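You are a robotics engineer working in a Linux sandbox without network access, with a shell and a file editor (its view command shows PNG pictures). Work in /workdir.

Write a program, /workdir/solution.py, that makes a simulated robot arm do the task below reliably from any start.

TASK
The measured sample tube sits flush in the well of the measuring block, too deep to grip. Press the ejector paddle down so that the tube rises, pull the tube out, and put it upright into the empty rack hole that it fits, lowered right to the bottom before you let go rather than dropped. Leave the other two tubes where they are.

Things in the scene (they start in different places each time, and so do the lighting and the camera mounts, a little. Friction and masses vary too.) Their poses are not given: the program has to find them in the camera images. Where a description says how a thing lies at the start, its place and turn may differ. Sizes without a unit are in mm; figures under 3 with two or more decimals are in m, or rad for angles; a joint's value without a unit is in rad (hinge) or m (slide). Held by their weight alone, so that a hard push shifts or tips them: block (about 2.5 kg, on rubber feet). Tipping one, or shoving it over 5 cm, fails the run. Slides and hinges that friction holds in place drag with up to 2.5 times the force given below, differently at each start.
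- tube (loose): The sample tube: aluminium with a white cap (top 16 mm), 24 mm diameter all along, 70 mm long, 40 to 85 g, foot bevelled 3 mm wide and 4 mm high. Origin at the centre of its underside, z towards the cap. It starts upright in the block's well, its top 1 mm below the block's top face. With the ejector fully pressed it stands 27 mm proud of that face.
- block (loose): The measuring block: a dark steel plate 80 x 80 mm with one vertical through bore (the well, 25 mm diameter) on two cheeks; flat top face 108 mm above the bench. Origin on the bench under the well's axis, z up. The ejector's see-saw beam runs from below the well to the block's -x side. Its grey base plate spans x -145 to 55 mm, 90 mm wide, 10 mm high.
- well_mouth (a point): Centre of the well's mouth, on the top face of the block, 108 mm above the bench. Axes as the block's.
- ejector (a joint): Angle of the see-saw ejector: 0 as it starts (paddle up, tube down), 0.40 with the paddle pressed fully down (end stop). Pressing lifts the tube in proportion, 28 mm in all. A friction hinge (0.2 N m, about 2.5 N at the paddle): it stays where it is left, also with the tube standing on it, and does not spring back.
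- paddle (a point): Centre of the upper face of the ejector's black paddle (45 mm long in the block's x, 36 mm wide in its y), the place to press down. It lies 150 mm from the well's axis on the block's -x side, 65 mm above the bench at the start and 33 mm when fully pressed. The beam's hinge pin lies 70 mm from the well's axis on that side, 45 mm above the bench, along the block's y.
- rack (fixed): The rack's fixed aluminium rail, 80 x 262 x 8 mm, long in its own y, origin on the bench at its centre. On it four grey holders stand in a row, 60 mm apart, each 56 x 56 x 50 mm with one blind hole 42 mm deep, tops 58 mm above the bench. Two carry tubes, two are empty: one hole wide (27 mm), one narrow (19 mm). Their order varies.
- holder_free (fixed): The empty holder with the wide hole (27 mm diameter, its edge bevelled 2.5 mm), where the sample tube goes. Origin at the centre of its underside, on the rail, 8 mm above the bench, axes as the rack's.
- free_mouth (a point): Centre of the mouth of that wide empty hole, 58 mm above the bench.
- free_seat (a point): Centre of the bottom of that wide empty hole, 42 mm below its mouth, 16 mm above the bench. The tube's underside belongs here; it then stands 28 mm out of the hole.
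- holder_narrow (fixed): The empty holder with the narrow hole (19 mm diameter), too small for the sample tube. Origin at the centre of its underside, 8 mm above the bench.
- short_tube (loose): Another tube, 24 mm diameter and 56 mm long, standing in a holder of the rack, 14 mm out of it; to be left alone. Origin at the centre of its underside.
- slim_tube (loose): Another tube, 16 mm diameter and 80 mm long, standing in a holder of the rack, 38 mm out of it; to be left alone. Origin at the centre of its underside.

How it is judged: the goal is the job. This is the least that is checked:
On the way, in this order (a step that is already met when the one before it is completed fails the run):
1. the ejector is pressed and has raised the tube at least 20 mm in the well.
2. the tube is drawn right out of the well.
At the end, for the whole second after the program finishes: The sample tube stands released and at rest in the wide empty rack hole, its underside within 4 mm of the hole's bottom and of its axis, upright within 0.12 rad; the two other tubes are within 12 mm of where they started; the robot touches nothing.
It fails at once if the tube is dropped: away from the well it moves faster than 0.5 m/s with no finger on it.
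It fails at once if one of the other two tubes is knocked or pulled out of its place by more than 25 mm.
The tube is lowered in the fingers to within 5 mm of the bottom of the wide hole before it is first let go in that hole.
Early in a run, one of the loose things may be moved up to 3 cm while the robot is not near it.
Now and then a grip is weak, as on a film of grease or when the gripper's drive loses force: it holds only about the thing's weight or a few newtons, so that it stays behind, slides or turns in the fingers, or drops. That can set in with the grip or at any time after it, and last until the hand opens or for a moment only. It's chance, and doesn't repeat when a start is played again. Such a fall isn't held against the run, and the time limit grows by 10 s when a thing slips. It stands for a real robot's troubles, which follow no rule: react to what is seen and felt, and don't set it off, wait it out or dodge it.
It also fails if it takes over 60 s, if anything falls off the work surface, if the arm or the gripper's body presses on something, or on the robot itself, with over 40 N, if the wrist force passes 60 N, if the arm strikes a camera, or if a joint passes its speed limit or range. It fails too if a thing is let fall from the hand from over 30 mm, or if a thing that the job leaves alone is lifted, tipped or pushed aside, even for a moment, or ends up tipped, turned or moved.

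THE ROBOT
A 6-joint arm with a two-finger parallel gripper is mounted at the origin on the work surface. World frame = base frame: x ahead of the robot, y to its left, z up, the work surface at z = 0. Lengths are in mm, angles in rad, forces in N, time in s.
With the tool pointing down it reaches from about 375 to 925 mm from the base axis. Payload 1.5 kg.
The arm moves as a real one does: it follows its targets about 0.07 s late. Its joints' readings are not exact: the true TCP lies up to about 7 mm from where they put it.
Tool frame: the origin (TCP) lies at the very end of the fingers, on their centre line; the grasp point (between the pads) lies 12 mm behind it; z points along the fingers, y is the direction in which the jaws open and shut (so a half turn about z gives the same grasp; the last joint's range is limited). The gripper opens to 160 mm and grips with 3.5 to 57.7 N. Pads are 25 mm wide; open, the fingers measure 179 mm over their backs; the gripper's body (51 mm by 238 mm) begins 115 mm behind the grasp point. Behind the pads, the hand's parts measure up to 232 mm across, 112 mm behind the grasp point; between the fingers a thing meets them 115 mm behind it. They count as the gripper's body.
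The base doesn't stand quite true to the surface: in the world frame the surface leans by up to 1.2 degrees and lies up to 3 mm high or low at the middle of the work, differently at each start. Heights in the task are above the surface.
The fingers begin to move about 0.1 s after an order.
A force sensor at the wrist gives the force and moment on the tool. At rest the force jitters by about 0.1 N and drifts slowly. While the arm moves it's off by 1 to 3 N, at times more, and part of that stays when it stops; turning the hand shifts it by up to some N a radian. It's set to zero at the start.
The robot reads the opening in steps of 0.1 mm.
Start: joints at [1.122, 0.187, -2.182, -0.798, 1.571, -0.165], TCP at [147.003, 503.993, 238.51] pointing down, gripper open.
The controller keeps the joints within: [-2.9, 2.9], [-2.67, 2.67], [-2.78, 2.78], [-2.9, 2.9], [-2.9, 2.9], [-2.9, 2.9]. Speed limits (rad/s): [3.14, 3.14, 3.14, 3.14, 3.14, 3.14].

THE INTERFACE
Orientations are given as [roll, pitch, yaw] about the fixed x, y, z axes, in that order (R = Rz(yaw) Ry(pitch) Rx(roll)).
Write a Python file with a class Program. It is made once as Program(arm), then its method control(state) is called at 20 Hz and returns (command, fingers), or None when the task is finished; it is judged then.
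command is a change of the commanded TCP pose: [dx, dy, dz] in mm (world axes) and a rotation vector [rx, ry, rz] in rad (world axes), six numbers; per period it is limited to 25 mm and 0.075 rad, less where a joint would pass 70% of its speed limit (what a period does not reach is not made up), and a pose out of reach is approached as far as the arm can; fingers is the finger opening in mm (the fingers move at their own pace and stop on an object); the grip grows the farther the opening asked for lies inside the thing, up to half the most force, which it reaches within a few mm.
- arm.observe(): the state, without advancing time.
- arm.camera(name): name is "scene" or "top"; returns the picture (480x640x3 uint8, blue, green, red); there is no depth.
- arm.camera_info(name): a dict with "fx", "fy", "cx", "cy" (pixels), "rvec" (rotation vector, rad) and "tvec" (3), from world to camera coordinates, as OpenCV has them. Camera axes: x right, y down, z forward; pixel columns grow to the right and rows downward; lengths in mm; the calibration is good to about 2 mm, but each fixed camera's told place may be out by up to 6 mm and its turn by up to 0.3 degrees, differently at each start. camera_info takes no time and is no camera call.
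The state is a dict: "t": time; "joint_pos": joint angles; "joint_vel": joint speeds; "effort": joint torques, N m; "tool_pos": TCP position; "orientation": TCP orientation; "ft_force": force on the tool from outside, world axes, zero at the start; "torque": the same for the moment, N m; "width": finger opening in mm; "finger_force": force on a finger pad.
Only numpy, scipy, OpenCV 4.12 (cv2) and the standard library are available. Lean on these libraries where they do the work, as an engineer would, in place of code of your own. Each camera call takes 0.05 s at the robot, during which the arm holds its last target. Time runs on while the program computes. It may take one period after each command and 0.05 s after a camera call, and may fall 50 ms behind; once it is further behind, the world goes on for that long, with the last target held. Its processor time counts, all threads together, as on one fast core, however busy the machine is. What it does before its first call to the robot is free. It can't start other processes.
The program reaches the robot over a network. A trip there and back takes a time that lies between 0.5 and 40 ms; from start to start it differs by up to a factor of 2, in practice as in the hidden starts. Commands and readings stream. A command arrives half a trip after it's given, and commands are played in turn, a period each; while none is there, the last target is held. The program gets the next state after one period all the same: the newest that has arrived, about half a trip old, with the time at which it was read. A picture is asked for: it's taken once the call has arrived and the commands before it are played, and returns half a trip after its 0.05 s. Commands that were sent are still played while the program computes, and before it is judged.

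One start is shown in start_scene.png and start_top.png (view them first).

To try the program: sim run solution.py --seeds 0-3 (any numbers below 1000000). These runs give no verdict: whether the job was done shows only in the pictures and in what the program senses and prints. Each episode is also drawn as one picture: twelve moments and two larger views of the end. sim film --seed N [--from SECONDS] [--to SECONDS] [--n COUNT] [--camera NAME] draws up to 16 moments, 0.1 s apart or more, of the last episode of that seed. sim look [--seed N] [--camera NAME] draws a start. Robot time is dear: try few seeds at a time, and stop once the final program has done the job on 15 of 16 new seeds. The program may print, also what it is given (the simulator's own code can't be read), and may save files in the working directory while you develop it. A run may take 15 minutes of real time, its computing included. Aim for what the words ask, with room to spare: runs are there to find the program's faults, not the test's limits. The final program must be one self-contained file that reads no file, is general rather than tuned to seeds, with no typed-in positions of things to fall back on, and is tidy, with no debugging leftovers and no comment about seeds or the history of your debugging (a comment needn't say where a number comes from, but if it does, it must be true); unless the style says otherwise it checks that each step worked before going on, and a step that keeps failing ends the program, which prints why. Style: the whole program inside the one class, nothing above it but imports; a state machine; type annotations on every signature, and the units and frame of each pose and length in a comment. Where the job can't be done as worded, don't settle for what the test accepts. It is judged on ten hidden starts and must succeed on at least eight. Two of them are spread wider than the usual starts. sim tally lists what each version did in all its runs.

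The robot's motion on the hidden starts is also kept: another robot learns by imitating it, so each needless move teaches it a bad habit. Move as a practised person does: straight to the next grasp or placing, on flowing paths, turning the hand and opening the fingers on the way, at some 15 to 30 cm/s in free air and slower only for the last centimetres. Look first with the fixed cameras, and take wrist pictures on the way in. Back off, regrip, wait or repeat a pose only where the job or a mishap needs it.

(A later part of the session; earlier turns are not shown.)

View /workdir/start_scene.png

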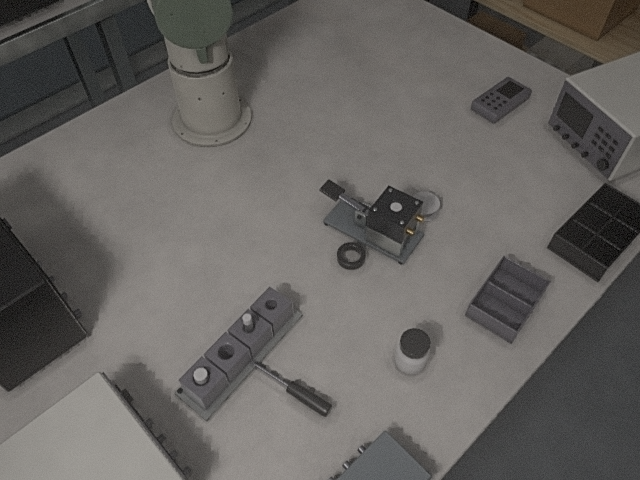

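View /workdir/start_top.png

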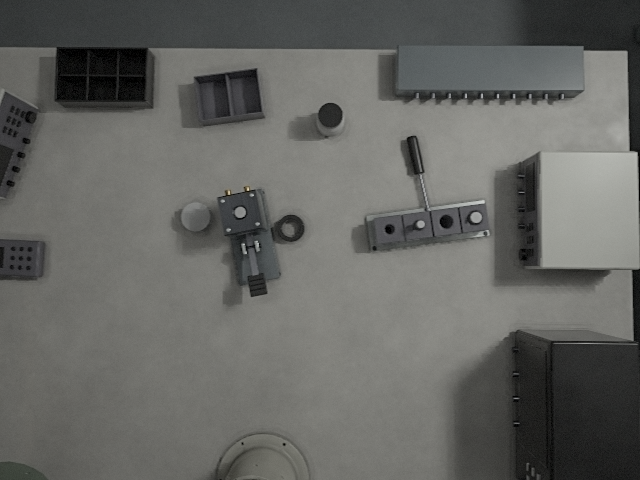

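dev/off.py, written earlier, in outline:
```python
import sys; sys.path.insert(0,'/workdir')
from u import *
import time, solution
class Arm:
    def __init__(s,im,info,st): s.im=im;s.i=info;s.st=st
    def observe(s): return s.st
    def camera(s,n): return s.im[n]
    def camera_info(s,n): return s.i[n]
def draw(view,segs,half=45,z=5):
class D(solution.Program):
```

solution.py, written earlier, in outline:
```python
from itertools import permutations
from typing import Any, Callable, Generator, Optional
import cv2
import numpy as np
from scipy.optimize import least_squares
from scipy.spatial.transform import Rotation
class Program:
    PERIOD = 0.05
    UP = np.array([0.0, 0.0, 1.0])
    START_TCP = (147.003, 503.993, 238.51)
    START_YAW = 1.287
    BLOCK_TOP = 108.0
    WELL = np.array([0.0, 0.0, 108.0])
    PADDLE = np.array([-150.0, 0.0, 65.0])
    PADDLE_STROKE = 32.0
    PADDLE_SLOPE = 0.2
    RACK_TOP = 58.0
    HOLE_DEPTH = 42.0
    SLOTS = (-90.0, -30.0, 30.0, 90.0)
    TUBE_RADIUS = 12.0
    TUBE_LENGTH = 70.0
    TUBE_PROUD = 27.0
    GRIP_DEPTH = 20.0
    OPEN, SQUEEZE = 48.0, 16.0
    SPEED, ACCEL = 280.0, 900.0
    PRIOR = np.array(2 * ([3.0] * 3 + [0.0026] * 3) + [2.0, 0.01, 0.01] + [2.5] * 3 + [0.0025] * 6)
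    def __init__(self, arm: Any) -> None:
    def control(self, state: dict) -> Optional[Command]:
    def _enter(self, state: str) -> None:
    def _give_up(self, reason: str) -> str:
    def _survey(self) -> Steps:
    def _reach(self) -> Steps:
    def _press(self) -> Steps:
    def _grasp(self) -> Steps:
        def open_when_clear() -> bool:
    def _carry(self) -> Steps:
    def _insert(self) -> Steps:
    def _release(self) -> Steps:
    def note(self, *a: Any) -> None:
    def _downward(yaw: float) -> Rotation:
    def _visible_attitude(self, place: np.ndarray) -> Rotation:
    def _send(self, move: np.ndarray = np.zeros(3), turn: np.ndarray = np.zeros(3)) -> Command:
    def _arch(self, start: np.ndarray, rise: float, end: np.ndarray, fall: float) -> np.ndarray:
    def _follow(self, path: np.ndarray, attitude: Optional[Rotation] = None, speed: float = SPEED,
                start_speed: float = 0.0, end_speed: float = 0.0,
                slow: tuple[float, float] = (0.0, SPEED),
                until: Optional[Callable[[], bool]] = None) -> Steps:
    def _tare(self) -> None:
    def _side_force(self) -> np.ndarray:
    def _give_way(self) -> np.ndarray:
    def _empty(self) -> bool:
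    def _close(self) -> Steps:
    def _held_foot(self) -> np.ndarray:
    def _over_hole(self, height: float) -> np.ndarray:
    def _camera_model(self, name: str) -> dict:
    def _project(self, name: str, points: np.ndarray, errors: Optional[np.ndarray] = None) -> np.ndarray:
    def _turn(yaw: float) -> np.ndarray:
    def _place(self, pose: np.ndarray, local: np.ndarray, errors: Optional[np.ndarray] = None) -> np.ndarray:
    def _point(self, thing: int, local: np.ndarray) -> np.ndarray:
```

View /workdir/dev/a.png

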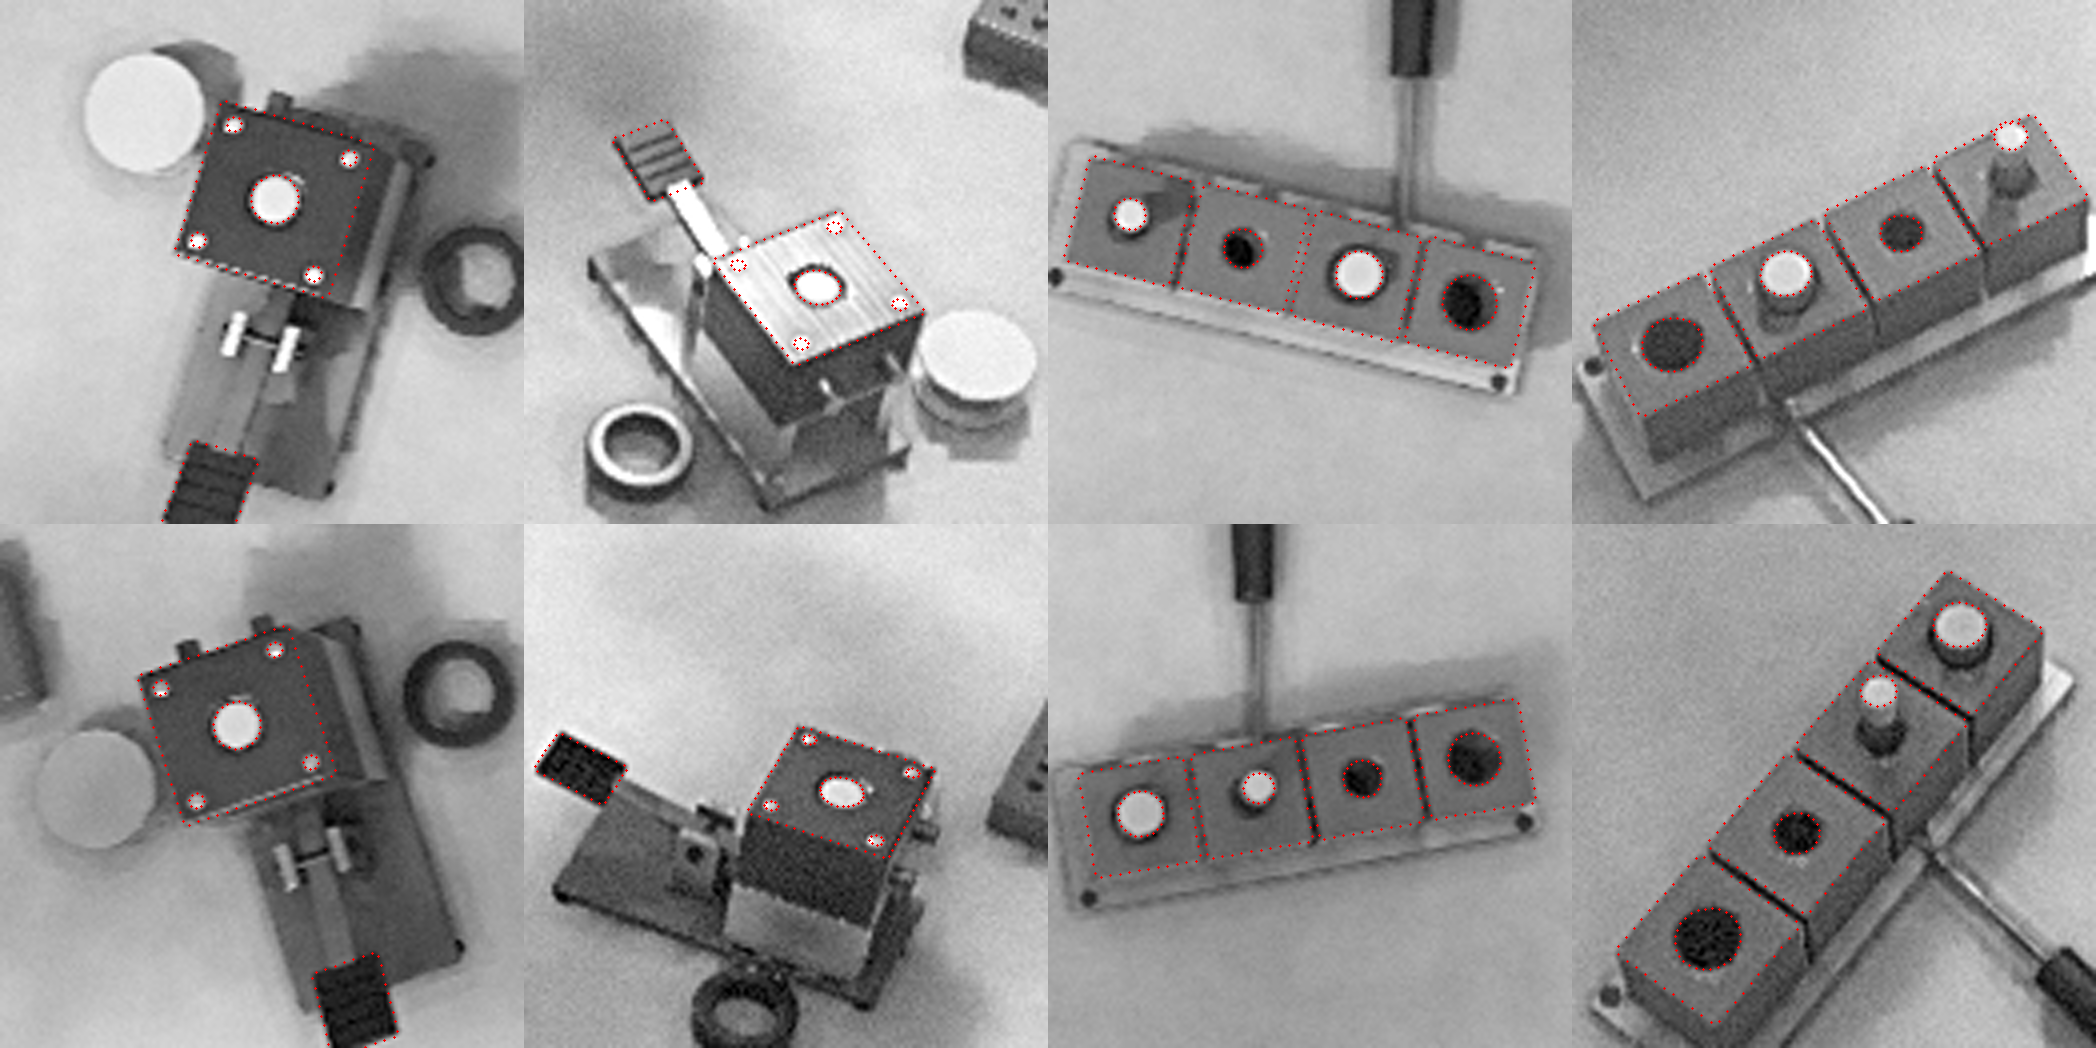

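```bash
cd /workdir; mkdir -p dev/logs; cat > dev/run.py <<'E'
import sys, pickle, time, numpy as np
sys.path.insert(0,'/workdir')
import solution
np.set_printoptions(precision=2,suppress=True,linewidth=200)
class Spy:
    def __init__(s,arm): s.a=arm; s.pics=[]
    def observe(s): return s.a.observe()
    def camera_info(s,n): return s.a.camera_info(n)
    def camera(s,n):
        a=s.a.observe(); im=s.a.camera(n); s.pics.append((n,im,a,s.a.observe())); return im
class Program(solution.Program):
    def __init__(s,arm):
        s.N=[];s.L=[];s.spy=Spy(arm); super().__init__(s.spy)
    def note(s,*a):
        s.N.append((s.state,s.now['t'])+a)
    def _enter(s,n):
        s.note('enter',n); super()._enter(n)
    def control(s,st):
        try: o=super().control(st)
        except Exception:
            import traceback; print(traceback.format_exc()); o=None
        s.L.append((st,s.target.copy(),s.state,s.fingers))
        if o is None:
            key='%d'%round(1000*abs(s.poses[0][0]*s.poses[0][1])%100000) if s.poses else 'x'
            print('LOG',key)
            print(' '.join('%s@%.1f'%(a[3],a[1]) for a in s.N if a[2]=='enter'))
            for a in s.N:
                if a[2]=='align' and a[0]!='survey': print('  align',a[0],a[5],'%.2f'%a[6])
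                elif a[2]=='fit': print('  fit %.1f'%a[3],end='')
                elif a[2] not in('align','order','block','enter'): print(' ',a[2],*[np.array(x) for x in a[3:]])
            pickle.dump(dict(N=s.N,L=s.L,pics=s.spy.pics,I={n:s.spy.camera_info(n) for n in('top','scene')},errors=s.errors,poses=s.poses),open('/workdir/dev/logs/%s.pkl'%key,'wb'))
        return o
E
cat > dev/show.py <<'E'
from off import *
import os
fs=sorted(glob.glob('logs/*.pkl'),key=os.path.getmtime)[-int(sys.argv[1]):] if len(sys.argv[1])<3 else ['logs/%s.pkl'%k for k in sys.argv[1:]]
T=[]
for f in fs:
    d=pickle.load(open(f,'rb'))
    for a in d['N']:
        if a[2]=='align' and a[0]!='survey' and not (a[0]=='reach' and len(a[4])==120):
            im=draw(a[3],[a[4]],40,5);cv2.putText(im,f[5:-4]+' '+a[0],(5,20),0,.6,(0,255,255),2);T.append(im)
while len(T)%5:T.append(T[0]*0)
cv2.imwrite('a.png',np.vstack([np.hstack(T[i:i+5]) for i in range(0,len(T),5)]))
E
sim run dev/run.py --seeds 0-3; cd dev; python3 show.py 4
```

View /workdir/dev/a.png

```text
seed 0: ran (14.59 s, 0.26 s of it while the program computed)
  peaks (forces smoothed over 0.04 s; joint_speed as a share of its limit): {'wrist_N': 26.82, 'joint_speed': 0.43}
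  printed:
    The paddle did not come to its end stop.
    LOG 81117
    reach@0.2 press@2.4 reach@3.2 press@4.1 grasp@5.5 carry@7.4 insert@10.0 release@12.4 done@13.3
      fit 5.1  align reach [-0.2 -0.6] 0.56
      align reach [-0.2  0. ] 0.69
      fit 5.1  press 71.84414918890765 82.42561852521513 72.06007654873639 8.365175455771768 [2.6  2.02 1.28 8.37]
      align reach [-0.2 -0.8] 0.58
      align reach [0. 0.] 0.73
      fit 5.1  press 71.8441718178019 69.18898550712395 40.629743935082196 23.69330653741963 [7.44 7.56 6.99 6.66 6.31 7.72 9.09]
      fit 5.1  grip [ -0.45   0.03 -20.38] [ 0.44  0.   49.62]
      align carry [-3.8 -1. ] 0.51
      fit 8.2  aim [  5.16   2.52 -26.99]
      seat 42.03644294771277 [  0.88  -1.31 -42.04]
seed 1: ran (13.47 s, 0.24 s of it while the program computed)
  peaks (forces smoothed over 0.04 s; joint_speed as a share of its limit): {'wrist_N': 17.62, 'joint_speed': 0.49}
  printed:
    LOG 89981
    reach@0.2 press@2.2 grasp@3.9 carry@5.8 insert@9.0 release@11.3 done@12.2
      fit 3.2  align reach [0.2 0. ] 0.66
      align reach [-0.2 -1.2] 0.74
      fit 3.4  press 67.51082424714096 68.36265794810504 35.731907189101534 12.2394005371864 [7.27 6.16 6.42 6.75 5.27 6.03 5.78]
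      fit 3.4  grip [ -0.34  -0.17 -20.35] [ 0.41  0.   49.65]
      align carry [-3.6 -2. ] 0.45
      fit 6.1  aim [  5.89   1.34 -27.23]
      seat 38.77903663539661 [  1.34  -1.48 -38.78]
seed 2: ran (13.04 s, 0.32 s of it while the program computed)
  peaks (forces smoothed over 0.04 s; joint_speed as a share of its limit): {'wrist_N': 19.35, 'joint_speed': 0.49}
  printed:
    LOG 49927
    reach@0.2 press@2.3 grasp@4.1 carry@5.9 insert@8.3 release@10.8 done@11.7
      fit 2.8  align reach [-0.4  0. ] 0.65
      align reach [0.8 0.4] 0.73
      fit 2.9  press 70.97561331247145 70.96305091297371 38.506877626794754 14.318028766698635 [4.84 4.47 4.12 3.95 4.47 4.61 4.64]
      fit 2.9  grip [ -0.5   -0.02 -20.37] [ 0.23  0.   49.63]
      align carry [-1.6 -1.8] 0.54
      fit 4.6  aim [  3.59   0.41 -26.98]
      seat 44.02849779380705 [ -0.18  -0.43 -44.03]
seed 3: ran (16.75 s, 0.28 s of it while the program computed)
  peaks (forces smoothed over 0.04 s; joint_speed as a share of its limit): {'wrist_N': 33.68, 'joint_speed': 0.4}
  printed:
    The paddle did not come to its end stop.
    The paddle did not come to its end stop.
    LOG 42066
    reach@0.2 press@2.8 reach@3.7 press@4.6 reach@5.8 press@6.7 grasp@8.2 carry@10.1 insert@12.1 release@14.5 done@15.4
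      fit 3.6  align reach [ 0.  -0.2] 0.64
      align reach [-2.6 -0.4] 0.65
      fit 4.5  press 68.4896502846658 76.853959578892 61.22579622824707 7.1295858604744495 [2.   1.83 1.5  1.62 6.6  7.13]
      align reach [ 0.  -0.6] 0.61
      align reach [0.2 0.4] 0.72
      fit 4.7  press 68.665494871908 76.8176180488056 48.47298505789824 7.059487145920662 [2.04 0.83 1.58 1.85 2.1  1.01 0.56]
      align reach [ 0.  -0.4] 0.51
      align reach [0.4 0.2] 0.71
      fit 5.0  press 68.70624562884196 48.45453768356786 33.7987996519647 13.359291837860264 [ 8.2   6.94  8.1   7.35  7.5   7.38 13.36]
      fit 5.5  grip [ -0.69  -0.07 -20.67] [-0.31  0.   49.33]
      align carry [-1.  -0.4] 0.56
      fit 6.4  aim [  1.38   0.68 -26.3 ]
      seat 43.96861189042714 [ -0.38  -1.15 -43.97]
seed 0 drawn, picture: /workdir/pics/film_7_0.png
seed 1 drawn, picture: /workdir/pics/film_7_1.png
seed 2 drawn, picture: /workdir/pics/film_7_2.png
seed 3 drawn, picture: /workdir/pics/film_7_3.png
4 run
```

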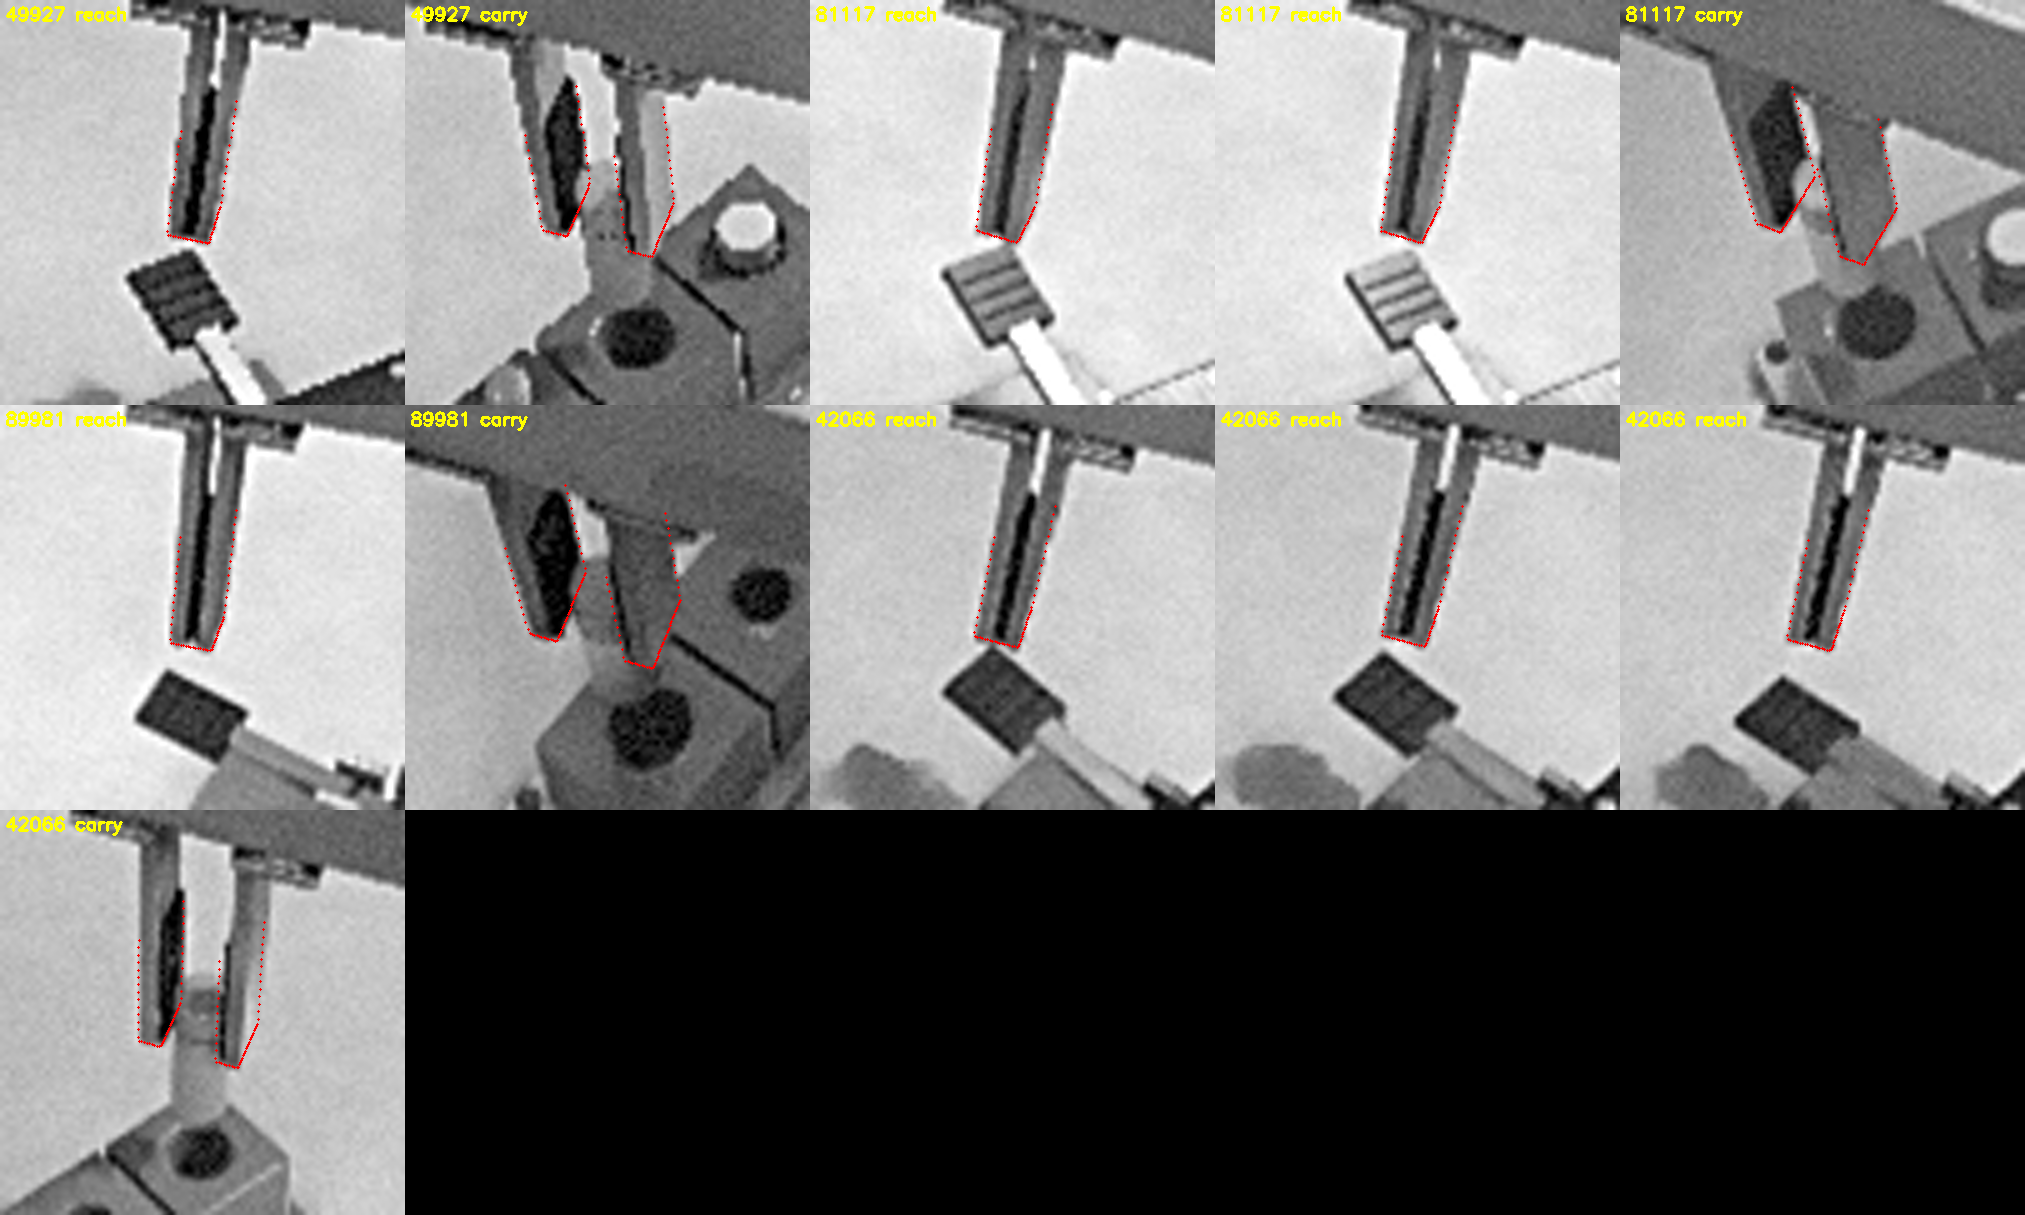

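```bash
cd /workdir/dev; cat > tr.py <<'E'
from off import *
d=pickle.load(open('logs/%s.pkl'%sys.argv[1],'rb'));a,b=map(float,sys.argv[2:4])
for st,p,s,f in d['L']:
    if a<=st['t']<=b: print('%.2f'%st['t'],s,p,st['tool_pos']-p,st['ft_force'],st['torque'],'%.1f %.1f'%(st['width'],st['finger_force']))
for n,im,x,y in d['pics']:
    if a<=x['t']<=b: print(n,x['t'],y['t'],x['tool_pos'],y['tool_pos'])
E
python3 tr.py 49927 2 6.5;python3 tr.py 89981 8.5 11.5
cat > kin.py <<'E'
from off import *
from scipy.spatial.transform import Rotation as Ro
from scipy.optimize import least_squares
S=[l[0] for f in glob.glob('logs/*.pkl') for l in pickle.load(open(f,'rb'))['L'][::6]]
Q=np.array([s['joint_pos'] for s in S]);X=np.array([s['tool_pos'] for s in S]);O=Ro.from_euler('xyz',[s['orientation'] for s in S])
print(Q.min(0),Q.max(0))
c,s=np.cos(Q[:,0]),np.sin(Q[:,0]);r=c*X[:,0]+s*X[:,1];t=-s*X[:,0]+c*X[:,1]
a=Q[:,1];b=Q[:,1]-Q[:,2];e=b+Q[:,3]
print(t.mean(),t.std(),e.mean(),e.std(),Q[:,4].std())
A=np.c_[np.sin(a),np.cos(a),np.sin(b),np.cos(b),np.ones(len(a)),e-np.pi/2]
for y in(r,X[:,2]):
    w=np.linalg.lstsq(A,y,rcond=None)[0];print(w,(A@w-y).std())
print(np.linalg.lstsq(np.c_[np.ones(len(a)),Q[:,4]-np.pi/2],t,rcond=None)[0])
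E
python3 kin.py
```

```text
2.03 reach [383.57 229.59 124.19] [-9.49 10.47 12.88] [ 0.73 -0.28 -0.25] [-0.12 -0.09  0.01] 0.4 0.0
2.08 reach [384.94 228.   120.01] [-5.58  5.64 11.12] [ 1.39 -0.8  -0.53] [-0.11 -0.09 -0.  ] 0.4 0.0
2.13 reach [385.23 227.67 117.44] [-2.21  1.58  8.19] [ 1.04 -0.36 -0.68] [-0.12 -0.1  -0.  ] 0.4 0.0
2.18 reach [385.23 227.67 116.44] [-0.46 -0.86  4.29] [ 1.6   0.88 -0.58] [-0.09 -0.1   0.  ] 0.4 0.0
2.23 reach [385.23 227.67 115.44] [-0.38 -1.75  1.51] [ 0.13  0.2  -1.4 ] [-0.06 -0.05  0.01] 0.4 0.0
2.28 press [385.03 227.58 113.47] [-0.67 -1.52  1.55] [ 0.12  0.16 -1.28] [-0.    0.03  0.01] 0.4 0.0
2.38 press [384.7  227.44 109.94] [ 0.82 -0.57  5.41] [-0.6  -0.17 -0.49] [-0.04  0.    0.01] 0.4 0.0
2.43 press [384.25 227.26 104.5 ] [ 2.29  0.56 11.28] [-0.63  0.4   1.31] [0.01 0.01 0.01] 0.4 0.0
2.48 press [383.84 227.08  98.07] [ 3.6   1.2  16.02] [0.19 0.19 1.47] [-0.01 -0.03  0.01] 0.4 0.0
2.53 press [383.63 226.99  93.1 ] [ 3.58  1.29 16.58] [-0.01  0.41  1.59] [-0.01  0.01  0.  ] 0.4 0.0
2.58 press [383.58 226.97  89.85] [ 2.77  1.01 13.3 ] [-0.01  0.82  1.14] [ 0.01 -0.02  0.  ] 0.4 0.0
2.63 press [383.58 226.97  87.35] [1.04 0.17 8.52] [-0.08 -0.99 -0.68] [-0.04  0.01 -0.01] 0.4 0.0
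2.68 press [383.58 226.97  84.85] [-0.51 -0.27  5.45] [-1.43  0.06 -1.81] [-0.03  0.05  0.  ] 0.4 0.0
2.73 press [383.58 226.97  82.35] [-0.49 -0.25  4.91] [ 0.44  0.49 -1.64] [-0.02  0.03 -0.  ] 0.4 0.0
2.78 press [383.58 226.97  79.85] [0.33 0.07 5.66] [ 0.11  0.61 -0.82] [-0.02 -0.01 -0.01] 0.4 0.0
2.83 press [383.58 226.97  77.35] [1.05 0.38 6.42] [-0.45  0.76 -0.23] [-0.01 -0.01 -0.01] 0.4 0.0
2.88 press [383.58 226.97  74.85] [1.23 0.41 6.7 ] [-0.63  0.71 -0.06] [-0.02  0.    0.01] 0.4 0.0
2.93 press [383.58 226.97  72.35] [1.04 0.38 6.64] [-0.26  0.83 -0.33] [-0.02  0.02  0.  ] 0.4 0.0
2.98 press [383.58 226.97  69.85] [0.82 0.33 6.45] [-0.06 -0.04  0.01] [-0.02  0.01  0.  ] 0.4 0.0
3.03 press [383.58 226.97  67.35] [0.65 0.26 6.24] [ 0.21 -0.11  0.44] [-0.01  0.01  0.  ] 0.4 0.0
3.08 press [383.58 226.97  64.85] [0.54 0.25 6.11] [0.16 0.23 0.01] [-0.01  0.01  0.  ] 0.4 0.0
3.13 press [383.58 226.97  62.35] [0.32 0.42 6.08] [-2.1  -0.28  4.09] [-0.09  0.65  0.01] 0.4 1.6
3.18 press [383.58 226.97  59.85] [-0.11  0.6   5.88] [-2.45  0.03  3.72] [0.03 0.72 0.01] 0.4 1.6
3.23 press [383.58 226.97  57.35] [-0.26  0.65  5.75] [-2.5  -0.58  3.37] [0.14 0.72 0.  ] 0.4 1.6
3.28 press [383.58 226.97  54.85] [-0.27  0.72  5.73] [-2.48  0.58  3.2 ] [0.15 0.75 0.  ] 0.4 1.6
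3.33 press [383.58 226.97  52.35] [-0.46  0.79  5.6 ] [-2.42  0.68  3.72] [0.24 0.77 0.  ] 0.4 1.6
3.38 press [383.58 226.97  49.85] [-0.56  0.85  5.58] [-3.04  1.16  3.86] [ 0.31  0.78 -0.  ] 0.4 1.7
3.43 press [383.58 226.97  47.35] [-0.7   0.88  5.51] [-3.18  2.16  3.89] [0.42 0.8  0.03] 0.4 1.9
3.48 press [383.58 226.97  44.85] [-0.77  0.92  5.57] [-3.38  2.55  4.41] [0.52 0.74 0.03] 0.4 2.2
3.53 press [383.58 226.97  42.35] [-0.72  0.91  5.64] [-2.56  2.73  4.81] [0.58 0.85 0.01] 0.4 2.3
3.58 press [383.58 226.97  41.75] [-0.69  0.9   3.67] [-3.48  2.79  4.64] [0.62 0.86 0.02] 0.4 2.4
3.63 press [383.58 226.97  41.15] [-0.56  0.84  1.81] [-2.89  3.02  4.26] [0.75 0.63 0.03] 0.4 2.4
3.68 press [383.58 226.97  40.55] [-0.46  0.77  0.62] [-2.01  2.92  3.44] [0.87 0.43 0.03] 0.4 2.2
3.73 press [383.58 226.97  39.95] [-0.35  0.77  0.77] [-2.81  3.25  4.  ] [0.79 0.61 0.03] 0.4 2.2
3.78 press [383.58 226.97  39.35] [-0.32  0.75  1.11] [-3.56  3.82  4.01] [0.8  0.73 0.03] 0.4 2.2
3.83 press [383.58 226.97  38.75] [-0.23  0.72  1.43] [-3.74  3.59  4.23] [0.8  0.81 0.02] 0.4 2.2
3.88 press [383.58 226.97  38.15] [-0.18  0.71  1.63] [-3.7   3.84  4.37] [0.81 0.81 0.02] 0.4 2.3
3.93 press [383.58 226.97  37.55] [-0.16  0.69  1.7 ] [-3.06  3.96  4.11] [0.86 0.74 0.03] 0.4 2.3
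3.98 press [383.58 226.97  36.95] [0.   0.73 1.84] [-5.01  3.74  8.27] [0.73 1.23 0.01] 0.4 4.6
4.03 press [383.58 226.97  39.51] [-0.03  0.77 -1.  ] [-7.86  2.41 13.57] [ 0.49  1.87 -0.02] 0.4 7.5
4.08 grasp [383.58 226.97  41.03] [ 0.08  0.82 -2.71] [-10.13   1.74  19.63] [ 0.34  2.29 -0.03] 0.4 10.8
4.13 grasp [383.58 226.97  44.04] [-0.03  0.73 -5.36] [-5.41  3.34  7.41] [0.78 1.2  0.01] 0.4 4.3
4.18 grasp [383.66 226.95  49.56] [ 0.66 -1.74 -9.76] [-0.4  -1.54  0.12] [-0.26 -0.12  0.01] 0.4 0.0
4.23 grasp [384.27 226.77  57.29] [ -0.26  -2.13 -15.56] [ 0.14 -0.89 -0.88] [-0.13 -0.05  0.01] 0.4 0.0
4.28 grasp [385.91 226.31  67.09] [ -2.7   -1.27 -21.47] [ 0.57  1.42 -1.21] [ 0.05  0.03 -0.  ] 0.4 0.0
4.33 grasp [389.21 225.37  78.74] [ -6.17  -0.79 -26.74] [ 0.81  0.37 -1.8 ] [-0.    0.02  0.  ] 0.4 0.0
4.38 grasp [394.56 223.86  91.3 ] [-11.22   0.12 -30.59] [-2.04  0.38 -1.47] [ 0.02  0.05 -0.  ] 0.4 0.0
4.43 grasp [401.48 221.9  103.12] [-16.59   1.16 -31.67] [-2.04  0.2  -1.59] [0.02 0.13 0.  ] 4.8 0.0
4.48 grasp [409.71 219.56 114.01] [-20.26   2.33 -29.78] [-3.02  1.38  0.53] [0.   0.12 0.01] 13.0 0.0
4.53 grasp [419.02 216.93 123.9 ] [-22.15   3.74 -25.94] [-2.97  0.77  0.99] [0.03 0.07 0.01] 22.5 0.0
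4.58 grasp [429.22 214.04 132.8 ] [-23.41   4.86 -22.01] [-0.94  0.49  0.78] [0.01 0.05 0.  ] 32.3 0.0
4.63 grasp [440.16 210.94 140.69] [-24.85   5.58 -18.76] [-0.87  0.25  2.43] [0.01 0.05 0.  ] 41.6 0.0
4.68 grasp [451.72 207.66 147.57] [-26.38   6.06 -16.06] [-1.05 -0.16  2.36] [0.01 0.05 0.  ] 45.8 0.0
4.73 grasp [463.8  204.24 153.38] [-27.85   6.32 -13.68] [ 1.06 -0.42  2.44] [-0.    0.05 -0.  ] 47.3 0.0
4.78 grasp [476.35 200.68 158.01] [-29.18   6.6  -11.27] [-0.11  0.73  0.42] [0.   0.04 0.  ] 47.7 0.0
4.83 grasp [489.29 197.02 161.23] [-30.35   6.79  -8.59] [0.81 1.34 0.75] [0.01 0.04 0.  ] 48.0 0.0
4.88 grasp [501.3  193.61 162.53] [-30.04   6.64  -5.05] [ 0.89 -0.59  1.4 ] [0.   0.02 0.  ] 48.0 0.0
4.93 grasp [511.22 190.8  161.85] [-27.12   5.77  -0.49] [-1.2  -0.03 -0.19] [-0.02  0.02  0.  ] 48.0 0.0
4.98 grasp [518.7  188.68 159.48] [-21.46   4.47   4.52] [ 0.34 -0.76 -1.74] [-0.01 -0.07  0.01] 48.0 0.0
5.03 grasp [523.7  187.27 155.86] [-14.86   2.64   8.54] [ 0.39 -0.15 -0.02] [-0.04 -0.13  0.  ] 48.0 0.0
5.08 grasp [526.7  186.42 151.16] [-9.22  0.93 11.26] [ 2.05 -0.26 -0.54] [-0.05 -0.14  0.01] 48.0 0.0
5.13 grasp [527.74 186.12 145.83] [-5.05 -0.72 12.41] [ 1.07 -1.15  0.21] [-0.04 -0.13 -0.  ] 48.0 0.0
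5.18 grasp [527.79 186.11 141.96] [-2.41 -1.91 10.87] [ 1.04 -0.81 -0.86] [-0.04 -0.08  0.  ] 48.0 0.0
5.23 grasp [527.79 186.11 138.5 ] [-1.4  -2.47  8.49] [ 1.06 -0.05 -0.72] [-0.06 -0.07  0.  ] 48.0 0.0
5.28 grasp [527.79 186.11 135.04] [-1.72 -2.16  6.5 ] [ 0.4   0.08 -0.9 ] [-0.02 -0.03  0.01] 48.0 0.0
5.33 grasp [527.79 186.11 131.57] [-2.09 -1.67  6.05] [-0.46  0.5  -1.3 ] [0.02 0.04 0.  ] 48.0 0.0
5.38 grasp [527.79 186.11 128.11] [-1.49 -1.49  6.71] [-0.39  0.68 -0.74] [-0.02 -0.    0.  ] 48.0 0.0
5.43 grasp [527.79 186.11 124.65] [-0.74 -1.26  7.49] [-0.21  0.61  0.53] [-0.02 -0.02 -0.  ] 48.0 0.0
5.48 grasp [527.79 186.11 121.19] [-0.24 -0.9   8.  ] [-0.45  0.99 -0.04] [-0.   -0.    0.01] 48.0 0.0
5.53 grasp [527.79 186.11 118.53] [ 0.03 -0.81  7.36] [-0.89  0.4   0.31] [-0.02 -0.01  0.01] 48.0 0.0
5.58 grasp [527.79 186.11 117.01] [ 0.05 -0.78  5.37] [-1.05  1.26  0.69] [-0.01 -0.02  0.  ] 48.0 0.0
5.63 grasp [527.79 186.11 117.01] [-0.31 -0.72  1.91] [-0.23  0.43 -0.27] [-0.01 -0.01 -0.  ] 48.0 0.0
5.68 grasp [527.79 186.11 117.01] [-0.88 -0.81 -0.74] [ 0.62 -0.22 -1.18] [-0.02 -0.    0.  ] 48.0 0.0
5.73 grasp [527.79 186.11 117.01] [-1.28 -0.74 -1.74] [-0.08 -0.13 -0.99] [-0.02  0.03 -0.  ] 48.0 0.0
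5.78 grasp [527.79 186.11 117.01] [-0.65 -0.44 -1.01] [-0.22  0.18  0.72] [-0.02  0.01  0.01] 43.6 0.0
5.83 grasp [527.79 186.11 117.01] [-0.04 -0.18 -0.36] [0.46 0.42 0.9 ] [ 0.01 -0.04  0.  ] 35.5 0.0
5.88 grasp [527.79 186.11 117.01] [-0.38 -0.23 -0.41] [-0.18 -0.5  -0.15] [-0.03  0.04  0.  ] 26.0 0.0
5.93 carry [527.79 186.11 118.53] [-0.5  -0.02 -1.88] [-1.28 -0.05 -0.06] [-0.02  0.26 -0.01] 22.9 28.8
5.98 carry [527.79 186.11 121.58] [-0.51 -0.02 -4.86] [-0.75  0.31 -0.52] [0.01 0.15 0.  ] 22.9 28.8
6.03 carry [527.79 186.11 127.13] [-0.76 -0.33 -9.94] [ 0.21  0.57 -1.27] [-0.03 -0.22  0.  ] 22.9 28.8
6.08 carry [527.79 186.11 134.93] [ -0.98  -0.37 -15.65] [ 1.32  0.14 -2.48] [ 0.05 -0.63 -0.  ] 22.9 28.8
6.13 carry [527.79 186.11 144.95] [ -1.06  -0.35 -21.23] [ 2.6   0.31 -3.28] [ 0.1  -0.83  0.  ] 22.9 28.8
6.18 carry [527.79 186.11 155.49] [ -1.05  -0.44 -24.75] [ 2.17  1.34 -2.61] [ 0.03 -0.71 -0.01] 22.9 28.8
6.23 carry [527.79 186.11 163.86] [ -1.06  -0.51 -23.8 ] [ 1.88 -0.16 -2.57] [-0.01 -0.62 -0.  ] 22.9 28.8
6.28 carry [527.79 186.11 170.01] [ -0.79  -0.35 -18.89] [ 0.06 -1.03 -1.43] [-0.1  -0.12 -0.01] 22.9 28.8
6.33 carry [527.67 185.16 173.88] [  0.3    1.2  -11.66] [-0.3   1.37 -0.02] [0.03 0.04 0.  ] 22.9 28.8
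6.38 carry [527.22 181.6  176.42] [ 2.06  5.03 -5.2 ] [-0.16  0.79  0.17] [ 0.   -0.03  0.  ] 22.9 28.8
6.43 carry [526.45 175.49 178.73] [ 3.17 11.   -1.89] [1.03 0.74 0.83] [ 0.02 -0.05 -0.  ] 22.9 28.8
6.48 carry [525.38 167.   180.92] [ 3.24 18.01 -1.56] [0.25 3.34 0.8 ] [0.22 0.01 0.01] 22.9 28.8
scene 2.2833 2.3333 [384.36 226.06 115.02] [384.87 226.41 114.93]
8.51 carry [ 609.37 -332.35  159.22] [-7.56 30.37  5.78] [ 0.86  0.74 -0.99] [-0.02 -0.01 -0.01] 22.7 28.8
8.56 carry [ 611.47 -344.65  154.66] [-7.34 29.31  7.28] [ 0.    1.7  -1.15] [-0.02 -0.02 -0.01] 22.7 28.8
8.61 carry [ 613.16 -354.51  149.72] [-6.71 25.93  8.6 ] [ 0.5   2.18 -1.75] [-0.04 -0.02 -0.01] 22.7 28.8
8.66 carry [ 614.38 -361.67  144.5 ] [-5.8  20.18  9.55] [-0.42  0.51 -1.24] [-0.09 -0.05 -0.01] 22.7 28.8
8.71 carry [ 615.13 -366.03  139.29] [-4.92 13.02  9.78] [ 0.88 -1.37 -1.1 ] [-0.18 -0.04 -0.01] 22.7 28.8
8.76 carry [ 615.42 -367.73  134.89] [-4.43  6.23  8.48] [ 1.8  -1.41 -0.85] [-0.22 -0.04 -0.01] 22.7 28.8
8.81 carry [ 615.48 -368.1   132.27] [-4.13  1.41  5.09] [ 1.52 -1.56 -1.17] [-0.2  -0.04 -0.01] 22.7 28.8
8.86 carry [ 615.48 -368.1   131.27] [-4.16 -0.72  0.52] [ 0.39 -1.92 -1.22] [-0.18 -0.02 -0.02] 22.7 28.8
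8.91 carry [ 615.48 -368.1   130.27] [-4.23 -0.19 -2.47] [-0.99 -0.02 -3.6 ] [-0.07  0.04 -0.01] 22.7 28.8
8.96 insert [ 616.31 -367.92  128.57] [-4.24  0.59 -1.95] [ 0.16  1.7  -2.87] [ 0.07 -0.02 -0.01] 22.7 28.8
9.06 insert [ 617.53 -367.64  125.84] [-2.87 -0.88  3.7 ] [ 1.16  0.13 -0.08] [-0.05 -0.04 -0.02] 22.7 28.8
9.11 insert [ 618.82 -367.35  122.59] [-3.34 -1.02  7.02] [-0.16  0.43 -0.33] [-0.    0.06 -0.  ] 22.7 28.8
9.16 insert [ 619.92 -367.1   119.28] [-2.79 -1.03  9.28] [0.24 0.79 0.73] [-0.01  0.   -0.01] 22.7 28.8
9.21 insert [ 620.8  -366.9   115.89] [-1.82 -0.99 10.08] [0.95 0.73 1.26] [-0.03 -0.04 -0.01] 22.7 28.8
9.26 insert [ 621.26 -366.79  112.94] [-1.25 -0.49  8.86] [ 1.14  1.2  -0.08] [-0.01 -0.04 -0.01] 22.7 28.8
9.31 insert [ 621.37 -366.77  111.04] [-0.92  0.27  6.  ] [ 1.    1.21 -1.3 ] [ 0.   -0.02 -0.01] 22.7 28.8
9.36 insert [ 621.37 -366.77  110.14] [-0.76  0.77  2.68] [ 0.47  0.26 -1.31] [-0.   -0.03 -0.01] 22.7 28.8
9.41 insert [ 621.37 -366.77  109.24] [-0.91  1.15  0.34] [ 0.31  1.52 -2.43] [ 0.01 -0.01 -0.01] 22.7 28.8
9.46 insert [ 621.37 -366.77  108.34] [-0.93  0.96 -0.18] [ 0.27  1.08 -2.45] [ 0.01  0.01 -0.02] 22.7 28.8
9.51 insert [ 621.37 -366.77  107.44] [-0.29  0.41  0.89] [ 0.26  0.57 -1.16] [-0.02 -0.   -0.02] 22.7 28.8
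9.56 insert [ 621.37 -366.77  106.54] [ 0.53 -0.02  2.33] [1.02 1.13 0.07] [-0.01 -0.04 -0.01] 22.7 28.8
9.61 insert [ 621.37 -366.77  105.64] [ 0.76 -0.18  2.95] [ 0.41  1.17 -0.23] [-0.   -0.02 -0.01] 22.7 28.8
9.66 insert [ 621.37 -366.77  104.74] [ 0.68 -0.29  3.03] [ 0.19  0.51 -0.5 ] [-0.    0.01 -0.01] 22.7 28.8
9.71 insert [ 621.37 -366.77  103.84] [ 0.71 -0.32  3.02] [ 0.64  1.01 -0.34] [-0.01  0.   -0.01] 22.7 28.8
9.76 insert [ 621.37 -366.77  102.94] [ 0.74 -0.23  2.95] [ 0.51  0.82 -0.16] [-0.01 -0.01 -0.01] 22.7 28.8
9.81 insert [ 621.37 -366.77  102.04] [ 0.67 -0.08  2.75] [ 0.72  0.51 -0.07] [-0.   -0.02 -0.01] 22.7 28.8
9.86 insert [ 621.37 -366.77  101.14] [ 0.43 -0.02  2.46] [ 0.51  0.66 -0.62] [-0.01 -0.   -0.01] 22.7 28.8
9.91 insert [ 621.37 -366.77  100.24] [ 0.44 -0.12  2.45] [ 0.51  0.31 -0.4 ] [-0.15 -0.1  -0.  ] 22.7 28.8
9.96 insert [ 621.38 -366.78   99.34] [ 0.68 -0.35  2.79] [0.56 0.14 0.16] [-0.19 -0.12  0.  ] 22.7 28.8
10.01 insert [ 621.39 -366.8    98.44] [ 0.71 -0.37  2.88] [ 1.17  0.07 -0.41] [-0.23 -0.19 -0.01] 22.7 28.8
10.06 insert [ 621.42 -366.84   97.54] [ 0.56 -0.2   2.64] [ 1.67  0.02 -0.3 ] [-0.31 -0.26 -0.02] 22.7 28.8
10.11 insert [ 621.45 -366.88   96.64] [ 0.46 -0.19  2.56] [ 1.31 -0.24  0.14] [-0.34 -0.27 -0.01] 22.7 28.8
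10.16 insert [ 621.49 -366.93   95.74] [ 0.42 -0.16  2.54] [ 1.4  -0.62  0.09] [-0.36 -0.28 -0.01] 22.7 28.8
10.21 insert [ 621.53 -366.99   94.84] [ 0.36 -0.08  2.47] [ 1.75 -0.51  0.21] [-0.38 -0.3  -0.01] 22.7 28.8
10.26 insert [ 621.57 -367.04   92.34] [ 0.35 -0.05  4.01] [ 1.96 -0.55  0.03] [-0.39 -0.31 -0.01] 22.7 28.8
10.31 insert [ 621.6  -367.09   89.84] [ 0.37 -0.02  5.56] [ 1.78 -0.65 -0.28] [-0.34 -0.25 -0.01] 22.7 28.8
10.36 insert [ 621.6  -367.1    87.34] [ 0.71 -0.05  6.74] [1.46 0.01 0.75] [-0.18 -0.13 -0.01] 22.7 28.8
10.41 insert [ 621.62 -367.13   84.84] [0.69 0.05 6.64] [ 1.38 -0.31 -0.14] [-0.27 -0.19 -0.01] 22.7 28.8
10.46 insert [ 621.67 -367.19   82.34] [0.27 0.19 5.9 ] [ 1.9  -0.53 -0.1 ] [-0.42 -0.34 -0.01] 22.7 28.8
10.51 insert [ 621.72 -367.26   79.84] [0.1  0.19 5.62] [ 2.46 -1.3  -0.54] [-0.46 -0.36 -0.02] 22.7 28.8
10.56 insert [ 621.77 -367.33   77.34] [0.04 0.26 5.46] [ 1.57 -1.19 -1.09] [-0.43 -0.34 -0.  ] 22.7 28.8
10.61 insert [ 621.81 -367.39   74.84] [0.02 0.28 5.42] [ 2.3  -0.52 -0.79] [-0.4  -0.32 -0.02] 22.7 28.8
10.66 insert [ 621.85 -367.44   72.34] [-0.05  0.27  5.35] [ 1.1  -0.61 -0.17] [-0.36 -0.28 -0.  ] 22.7 28.8
10.71 insert [ 621.88 -367.48   69.84] [-0.1   0.28  5.33] [ 1.36 -0.59  0.23] [-0.32 -0.26 -0.01] 22.7 28.8
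10.76 insert [ 621.9  -367.51   68.94] [-0.13  0.29  3.73] [ 0.79  0.24 -1.02] [-0.3  -0.24 -0.02] 22.7 28.8
10.81 insert [ 621.93 -367.56   68.04] [-0.22  0.36  2.07] [ 0.96  0.19 -0.7 ] [-0.32 -0.28 -0.01] 22.7 28.8
10.86 insert [ 622.   -367.64   67.14] [-0.58  0.51  0.9 ] [ 1.77 -0.38 -0.84] [-0.51 -0.43 -0.01] 22.7 28.8
10.91 insert [ 622.03 -367.69   66.24] [-0.57  0.36  1.03] [ 1.7  -0.21 -0.4 ] [-0.35 -0.25 -0.02] 22.7 28.8
10.96 insert [ 622.04 -367.71   65.34] [-0.44  0.31  1.48] [1.29 0.34 0.27] [-0.25 -0.17 -0.01] 22.7 28.8
11.01 insert [ 622.06 -367.74   64.44] [-0.34  0.43  1.73] [ 1.02 -0.   -0.58] [-0.24 -0.2  -0.02] 22.7 28.8
11.06 insert [ 622.07 -367.75   63.54] [-0.36  0.42  1.81] [ 0.69  0.23 -0.27] [-0.22 -0.18 -0.01] 22.7 28.8
11.11 insert [ 622.08 -367.77   62.64] [-0.4   0.42  1.85] [ 0.98  0.23 -0.22] [-0.22 -0.16 -0.01] 22.7 28.8
11.16 insert [ 622.05 -367.77   61.74] [ 0.05 -0.02  2.57] [-0.44  0.56  2.24] [ 0.01  0.29 -0.01] 22.7 28.8
11.21 insert [ 622.05 -367.77   64.26] [ 0.67 -0.48  0.  ] [-2.1   1.58  8.96] [ 0.29  0.71 -0.02] 22.7 28.9
11.26 release [ 622.05 -367.77   64.26] [ 1.21 -0.9  -0.01] [-1.68  2.13 11.76] [ 0.4   0.77 -0.01] 22.7 28.9
11.31 release [ 622.05 -367.77   64.26] [ 0.98 -0.53  0.04] [-0.75  1.9   5.41] [ 0.18  0.27 -0.02] 22.7 28.9
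11.36 release [ 622.05 -367.77   64.26] [ 0.67 -0.07  0.03] [0.84 0.91 1.46] [-0.05 -0.06 -0.01] 22.7 28.8
11.41 release [ 622.05 -367.77   64.26] [ 0.35  0.27 -0.32] [ 0.93  0.77 -0.41] [-0.01 -0.   -0.02] 27.1 0.0
11.46 release [ 622.05 -367.77   65.69] [-0.14  0.47 -2.3 ] [ 0.49  0.66 -0.44] [-0.    0.01 -0.01] 35.2 0.0
scene 8.9583 9.0083 [ 612.07 -367.33  126.61] [ 613.37 -367.86  128.  ]
[-0.74  0.13 -2.61 -1.82  1.56 -2.72] [ 1.12  0.86 -1.66 -0.79  1.57 -0.17]
86.31119570821205 0.2963976911271174 1.5718156935303236 0.004299719662478886 0.0010771479982684437
[ 420.46   -0.02  333.95   -0.02  206.47 -275.53] 0.0038214915608494643
[   0.01  420.5    -0.01  333.97   64.39 -205.98] 0.005247654639648186
[ 86.33 275.17]
```

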